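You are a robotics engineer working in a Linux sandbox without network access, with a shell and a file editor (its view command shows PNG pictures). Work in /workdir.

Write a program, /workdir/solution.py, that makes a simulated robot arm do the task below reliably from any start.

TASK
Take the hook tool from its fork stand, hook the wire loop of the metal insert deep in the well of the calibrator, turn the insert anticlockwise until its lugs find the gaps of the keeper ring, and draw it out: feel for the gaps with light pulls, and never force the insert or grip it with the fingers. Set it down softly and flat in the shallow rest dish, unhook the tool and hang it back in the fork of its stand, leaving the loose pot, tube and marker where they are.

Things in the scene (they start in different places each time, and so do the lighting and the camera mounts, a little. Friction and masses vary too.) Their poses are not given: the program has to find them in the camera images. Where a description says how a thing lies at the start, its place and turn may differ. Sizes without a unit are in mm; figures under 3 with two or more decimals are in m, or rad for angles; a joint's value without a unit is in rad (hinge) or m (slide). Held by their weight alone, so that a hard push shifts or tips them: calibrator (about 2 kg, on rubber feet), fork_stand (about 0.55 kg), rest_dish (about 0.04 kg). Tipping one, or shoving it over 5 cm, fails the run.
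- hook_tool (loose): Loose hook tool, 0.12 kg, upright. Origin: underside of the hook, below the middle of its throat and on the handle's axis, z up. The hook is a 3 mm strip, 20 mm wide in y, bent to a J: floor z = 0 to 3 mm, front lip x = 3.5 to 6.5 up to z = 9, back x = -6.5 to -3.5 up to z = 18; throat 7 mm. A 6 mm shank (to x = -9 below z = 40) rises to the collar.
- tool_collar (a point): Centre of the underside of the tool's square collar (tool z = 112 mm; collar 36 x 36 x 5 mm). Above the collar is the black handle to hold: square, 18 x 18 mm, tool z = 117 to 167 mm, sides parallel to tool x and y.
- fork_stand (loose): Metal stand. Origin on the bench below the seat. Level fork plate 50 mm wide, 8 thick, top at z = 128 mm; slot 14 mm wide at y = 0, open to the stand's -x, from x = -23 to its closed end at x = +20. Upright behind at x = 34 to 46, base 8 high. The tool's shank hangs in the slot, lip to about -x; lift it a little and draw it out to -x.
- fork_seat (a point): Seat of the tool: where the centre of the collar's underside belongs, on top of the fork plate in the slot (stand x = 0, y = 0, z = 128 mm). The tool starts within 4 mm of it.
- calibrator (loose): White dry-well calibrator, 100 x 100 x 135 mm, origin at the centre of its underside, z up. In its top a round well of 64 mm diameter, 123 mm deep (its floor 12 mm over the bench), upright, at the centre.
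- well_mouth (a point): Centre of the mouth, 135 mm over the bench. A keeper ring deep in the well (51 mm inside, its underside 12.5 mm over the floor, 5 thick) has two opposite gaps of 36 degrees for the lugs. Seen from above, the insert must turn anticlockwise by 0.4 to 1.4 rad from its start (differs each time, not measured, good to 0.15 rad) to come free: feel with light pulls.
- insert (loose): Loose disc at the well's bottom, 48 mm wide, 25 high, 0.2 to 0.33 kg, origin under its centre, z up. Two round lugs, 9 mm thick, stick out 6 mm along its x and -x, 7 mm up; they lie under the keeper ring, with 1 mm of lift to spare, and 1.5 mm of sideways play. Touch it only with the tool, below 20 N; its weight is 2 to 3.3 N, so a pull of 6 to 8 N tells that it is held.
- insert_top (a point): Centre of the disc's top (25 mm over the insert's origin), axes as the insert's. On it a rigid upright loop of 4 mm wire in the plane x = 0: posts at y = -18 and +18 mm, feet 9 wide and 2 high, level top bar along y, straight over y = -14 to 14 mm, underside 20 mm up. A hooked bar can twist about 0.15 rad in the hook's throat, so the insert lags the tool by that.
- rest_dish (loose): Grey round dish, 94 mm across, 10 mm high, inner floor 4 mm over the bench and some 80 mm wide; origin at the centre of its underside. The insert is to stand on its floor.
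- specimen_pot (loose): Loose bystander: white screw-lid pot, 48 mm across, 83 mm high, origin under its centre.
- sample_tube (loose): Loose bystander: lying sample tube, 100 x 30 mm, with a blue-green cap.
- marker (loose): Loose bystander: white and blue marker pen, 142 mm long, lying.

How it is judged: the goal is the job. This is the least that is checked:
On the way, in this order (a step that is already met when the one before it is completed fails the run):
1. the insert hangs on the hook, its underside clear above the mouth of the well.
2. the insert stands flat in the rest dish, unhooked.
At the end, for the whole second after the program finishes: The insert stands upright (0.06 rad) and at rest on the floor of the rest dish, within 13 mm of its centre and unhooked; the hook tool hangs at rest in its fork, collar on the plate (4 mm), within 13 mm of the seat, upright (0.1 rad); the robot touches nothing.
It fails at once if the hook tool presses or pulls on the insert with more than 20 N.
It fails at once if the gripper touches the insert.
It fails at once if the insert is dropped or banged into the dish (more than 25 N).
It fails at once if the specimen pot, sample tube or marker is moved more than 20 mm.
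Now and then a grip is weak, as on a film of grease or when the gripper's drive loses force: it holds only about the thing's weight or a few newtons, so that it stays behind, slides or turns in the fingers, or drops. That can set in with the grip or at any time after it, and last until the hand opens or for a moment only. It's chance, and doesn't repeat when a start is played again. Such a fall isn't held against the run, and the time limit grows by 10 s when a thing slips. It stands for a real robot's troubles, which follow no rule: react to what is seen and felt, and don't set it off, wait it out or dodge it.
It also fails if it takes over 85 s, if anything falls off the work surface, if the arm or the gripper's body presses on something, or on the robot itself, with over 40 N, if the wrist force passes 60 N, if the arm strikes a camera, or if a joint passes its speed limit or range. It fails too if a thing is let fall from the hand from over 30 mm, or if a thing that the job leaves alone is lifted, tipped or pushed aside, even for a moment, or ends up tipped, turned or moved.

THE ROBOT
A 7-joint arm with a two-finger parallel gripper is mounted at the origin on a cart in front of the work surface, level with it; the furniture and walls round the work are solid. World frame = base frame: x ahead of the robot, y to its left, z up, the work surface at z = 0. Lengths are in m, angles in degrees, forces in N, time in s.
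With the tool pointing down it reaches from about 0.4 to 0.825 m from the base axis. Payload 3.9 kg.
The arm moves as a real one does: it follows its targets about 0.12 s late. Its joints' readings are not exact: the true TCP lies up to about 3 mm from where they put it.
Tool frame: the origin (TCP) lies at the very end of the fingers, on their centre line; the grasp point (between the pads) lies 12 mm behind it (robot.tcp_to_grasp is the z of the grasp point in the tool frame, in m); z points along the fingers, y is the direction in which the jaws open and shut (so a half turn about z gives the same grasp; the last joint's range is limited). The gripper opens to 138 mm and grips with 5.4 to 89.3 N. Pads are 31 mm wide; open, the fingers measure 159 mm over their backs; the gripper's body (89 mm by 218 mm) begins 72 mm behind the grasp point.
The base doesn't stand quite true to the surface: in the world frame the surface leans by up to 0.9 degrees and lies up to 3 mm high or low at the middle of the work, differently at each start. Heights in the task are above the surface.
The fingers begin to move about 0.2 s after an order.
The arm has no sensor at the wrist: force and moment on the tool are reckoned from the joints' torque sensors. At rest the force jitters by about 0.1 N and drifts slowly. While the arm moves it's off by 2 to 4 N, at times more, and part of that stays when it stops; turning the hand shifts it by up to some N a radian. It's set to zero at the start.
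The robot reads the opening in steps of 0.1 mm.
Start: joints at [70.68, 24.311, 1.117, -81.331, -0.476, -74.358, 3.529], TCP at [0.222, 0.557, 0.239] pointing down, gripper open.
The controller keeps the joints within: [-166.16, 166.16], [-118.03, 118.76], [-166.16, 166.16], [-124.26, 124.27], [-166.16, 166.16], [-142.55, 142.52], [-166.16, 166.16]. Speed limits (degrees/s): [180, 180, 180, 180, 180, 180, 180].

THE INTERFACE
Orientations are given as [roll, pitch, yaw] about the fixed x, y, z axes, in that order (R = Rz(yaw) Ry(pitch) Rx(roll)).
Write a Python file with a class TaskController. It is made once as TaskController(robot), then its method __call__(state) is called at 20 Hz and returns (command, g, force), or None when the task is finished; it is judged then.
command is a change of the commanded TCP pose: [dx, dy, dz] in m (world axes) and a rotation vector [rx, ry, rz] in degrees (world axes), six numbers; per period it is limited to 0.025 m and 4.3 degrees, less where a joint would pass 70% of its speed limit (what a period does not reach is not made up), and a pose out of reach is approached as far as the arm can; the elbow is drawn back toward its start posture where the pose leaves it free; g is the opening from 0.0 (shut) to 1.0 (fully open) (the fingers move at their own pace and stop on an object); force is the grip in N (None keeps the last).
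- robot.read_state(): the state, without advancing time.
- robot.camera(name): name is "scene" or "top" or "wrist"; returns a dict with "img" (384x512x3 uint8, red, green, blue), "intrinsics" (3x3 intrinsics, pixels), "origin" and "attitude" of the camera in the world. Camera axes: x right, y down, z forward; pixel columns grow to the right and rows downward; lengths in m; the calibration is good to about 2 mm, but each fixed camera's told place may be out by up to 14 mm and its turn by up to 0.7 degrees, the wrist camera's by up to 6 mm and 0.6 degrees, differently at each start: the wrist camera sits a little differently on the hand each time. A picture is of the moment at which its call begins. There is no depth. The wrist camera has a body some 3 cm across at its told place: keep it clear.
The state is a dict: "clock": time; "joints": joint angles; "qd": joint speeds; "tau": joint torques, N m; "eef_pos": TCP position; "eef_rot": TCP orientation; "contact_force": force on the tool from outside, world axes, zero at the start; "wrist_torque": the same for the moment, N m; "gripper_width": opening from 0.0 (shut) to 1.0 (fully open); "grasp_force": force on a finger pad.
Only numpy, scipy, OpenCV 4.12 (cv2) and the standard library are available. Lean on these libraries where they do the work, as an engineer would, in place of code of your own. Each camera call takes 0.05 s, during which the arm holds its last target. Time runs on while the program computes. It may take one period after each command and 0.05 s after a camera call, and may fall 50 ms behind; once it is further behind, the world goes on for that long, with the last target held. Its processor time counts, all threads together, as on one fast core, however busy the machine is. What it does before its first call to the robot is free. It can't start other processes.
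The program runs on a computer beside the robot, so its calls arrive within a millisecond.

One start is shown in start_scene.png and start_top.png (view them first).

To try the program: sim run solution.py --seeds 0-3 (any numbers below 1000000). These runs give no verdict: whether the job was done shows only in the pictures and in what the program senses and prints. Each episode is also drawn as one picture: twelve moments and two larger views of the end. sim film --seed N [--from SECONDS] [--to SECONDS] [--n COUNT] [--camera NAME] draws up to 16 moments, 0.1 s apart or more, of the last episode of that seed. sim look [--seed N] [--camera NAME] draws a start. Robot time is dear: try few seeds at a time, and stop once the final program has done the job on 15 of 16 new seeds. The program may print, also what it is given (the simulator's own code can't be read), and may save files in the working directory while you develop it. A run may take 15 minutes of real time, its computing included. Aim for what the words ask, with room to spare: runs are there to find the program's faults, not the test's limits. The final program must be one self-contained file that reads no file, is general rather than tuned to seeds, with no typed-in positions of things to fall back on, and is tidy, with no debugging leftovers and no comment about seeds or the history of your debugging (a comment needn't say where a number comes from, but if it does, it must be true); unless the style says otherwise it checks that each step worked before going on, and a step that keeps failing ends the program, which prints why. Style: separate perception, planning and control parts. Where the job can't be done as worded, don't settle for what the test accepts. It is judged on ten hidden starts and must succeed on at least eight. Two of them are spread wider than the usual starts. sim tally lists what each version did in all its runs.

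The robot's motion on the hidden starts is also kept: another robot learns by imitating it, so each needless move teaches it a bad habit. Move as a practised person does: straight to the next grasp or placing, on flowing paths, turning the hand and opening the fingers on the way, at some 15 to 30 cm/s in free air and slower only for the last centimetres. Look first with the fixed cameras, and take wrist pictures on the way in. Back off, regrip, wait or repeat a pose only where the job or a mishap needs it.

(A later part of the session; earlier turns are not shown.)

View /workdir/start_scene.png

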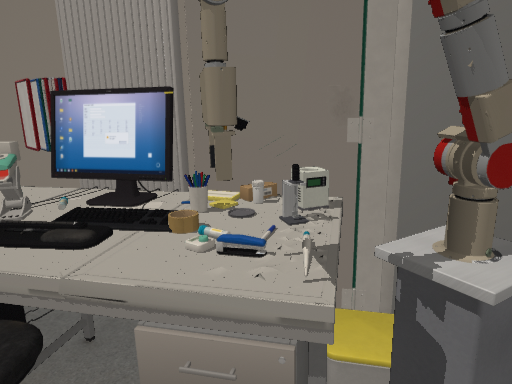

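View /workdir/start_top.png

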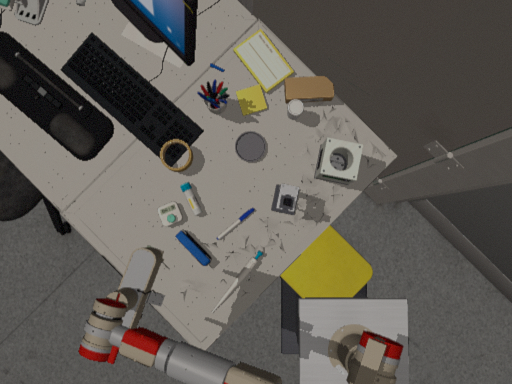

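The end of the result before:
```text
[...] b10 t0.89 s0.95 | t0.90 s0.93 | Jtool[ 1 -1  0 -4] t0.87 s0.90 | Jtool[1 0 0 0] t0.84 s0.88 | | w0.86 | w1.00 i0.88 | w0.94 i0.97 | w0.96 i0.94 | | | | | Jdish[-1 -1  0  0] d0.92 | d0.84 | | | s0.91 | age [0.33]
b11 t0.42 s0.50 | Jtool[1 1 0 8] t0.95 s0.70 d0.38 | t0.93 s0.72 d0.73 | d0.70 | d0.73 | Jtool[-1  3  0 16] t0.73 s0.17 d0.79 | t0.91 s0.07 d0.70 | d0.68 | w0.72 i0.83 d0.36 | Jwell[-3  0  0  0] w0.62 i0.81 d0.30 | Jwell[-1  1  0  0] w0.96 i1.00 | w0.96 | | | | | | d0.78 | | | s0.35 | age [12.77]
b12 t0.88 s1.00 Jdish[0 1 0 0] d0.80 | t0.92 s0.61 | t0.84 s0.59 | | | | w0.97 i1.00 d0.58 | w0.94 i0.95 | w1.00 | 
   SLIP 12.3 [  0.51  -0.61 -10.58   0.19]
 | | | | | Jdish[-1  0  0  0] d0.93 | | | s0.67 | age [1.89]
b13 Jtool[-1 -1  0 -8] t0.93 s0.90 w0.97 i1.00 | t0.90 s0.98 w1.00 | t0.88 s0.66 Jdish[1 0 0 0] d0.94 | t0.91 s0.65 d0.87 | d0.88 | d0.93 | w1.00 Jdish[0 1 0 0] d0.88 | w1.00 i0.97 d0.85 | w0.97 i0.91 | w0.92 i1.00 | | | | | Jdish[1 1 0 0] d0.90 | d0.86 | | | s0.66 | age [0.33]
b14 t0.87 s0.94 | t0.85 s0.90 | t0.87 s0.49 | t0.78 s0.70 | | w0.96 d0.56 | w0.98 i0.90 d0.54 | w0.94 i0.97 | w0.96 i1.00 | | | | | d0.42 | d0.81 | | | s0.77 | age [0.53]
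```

```bash
cd /workdir; export OMP_NUM_THREADS=1; sed -i 's/DRAW\[:30\]/DRAW[6:18]/' dev/t9.py; python3 -W ignore dev/t9.py b8 | paste - - | cut -c1-200 | head -15
```

View /workdir/pics/m.png

```text
    fit mount True 96 0.99 rms 0.25 [ 1.78 -1.7   0.78] [-0.01 -0.18 -0.29] swell [-0.08] shake [-0. -0.]	         [ 1.78 -1.7   0.78 -0.01 -0.18 -0.29 -0.   -0.   -0.  ] [0. 0.]
    fit tool True 60 0.92 rms 0.25 [362.24 225.    14.76] [-2.53] swell [0.08] shake [-0.   -0.07]	         [ 1.94 -1.68  0.81 -0.   -0.23 -0.29  0.12 -0.1  -0.  ] [-0.49 -0.82]
    fit stand True 29 0.72 rms 0.22 [362.73 225.29  -1.37] [-11.07] swell [0.09] shake [-0.   -0.07]	         [ 1.94 -1.68  0.81 -0.   -0.23 -0.29  0.12 -0.11 -0.  ] [-0.48 -0.81]
    fit tool True 60 0.92 rms 0.28 [362.71 225.84  13.46] [-2.36] swell [0.13] shake [0.05 0.01]	         [ 1.99 -1.53  0.79  0.05 -0.25 -0.29  0.08 -0.12  0.01] [-0.53 -0.57]
    fit stand True 48 0.79 rms 0.25 [362.79 224.98  -3.11] [-11.39] swell [0.16] shake [-0. -0.]	         [ 1.98 -1.57  0.79  0.03 -0.24 -0.29  0.08 -0.13  0.01] [-0.55 -0.54]
    fit dish False 58 0.31 rms 0.31 [590.11 342.38  -6.09] [0.] swell [0.16] shake [-0.01 -0.01]	         [ 2.   -1.59  0.8   0.03 -0.25 -0.29  0.09 -0.15  0.01] [-0.53 -0.52]
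    fit tool True 57 0.81 rms 0.16 [362.99 226.79  12.34] [-2.38] swell [-0.06] shake [ 0.03 -0.01]	         [ 2.09 -1.68  0.84 -0.   -0.28 -0.29  0.08 -0.16  0.03] [-0.6  -0.37]
    fit stand False 41 0.46 rms 0.28 [363.15 225.68  -3.37] [-11.31] swell [-0.12] shake [ 0.04 -0.02]	         [ 2.1  -1.65  0.83  0.01 -0.28 -0.29  0.06 -0.17  0.04] [-0.6  -0.36]
    fit tool True 57 0.89 rms 0.31 [362.94 226.6   12.53] [-2.56] swell [0.16] shake [0.01 0.01]	         [ 2.1  -1.57  0.82  0.04 -0.28 -0.29  0.07 -0.15  0.04] [-0.57 -0.34]
    fit stand True 30 0.57 rms 0.37 [363.08 225.42  -2.96] [-11.47] swell [0.06] shake [0.01 0.  ]	         [ 2.1  -1.51  0.81  0.06 -0.28 -0.29  0.05 -0.15  0.04] [-0.56 -0.33]
    fit tool False 57 0.47 rms 0.14 [363.65 228.84  12.8 ] [-2.41] swell [0.09] shake [ 0. -0.]	         [ 2.1  -1.49  0.8   0.07 -0.28 -0.29  0.04 -0.14  0.04] [-0.56 -0.36]
    fit stand True 30 0.57 rms 0.26 [363.11 225.34  -2.96] [-11.5] swell [0.09] shake [-0.  0.]	         [ 2.1  -1.5   0.81  0.06 -0.28 -0.29  0.05 -0.15  0.04] [-0.55 -0.33]
    fit tool False 57 0.47 rms 0.25 [363.61 228.46  13.55] [-2.58] swell [0.03] shake [-0.    0.01]	         [ 2.08 -1.46  0.8   0.07 -0.27 -0.29  0.05 -0.14  0.04] [-0.54 -0.38]
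    fit stand True 30 0.60 rms 0.26 [362.99 225.38  -3.16] [-11.5] swell [0.11] shake [-0.   -0.01]	         [ 2.1  -1.52  0.81  0.05 -0.28 -0.29  0.05 -0.15  0.04] [-0.56 -0.33]
    fit stand True 35 0.63 rms 0.33 [362.96 225.4   -3.7 ] [-11.46] swell [0.12] shake [-0. -0.]	         [ 2.1  -1.52  0.81  0.05 -0.28 -0.29  0.05 -0.15  0.04] [-0.56 -0.33]
```

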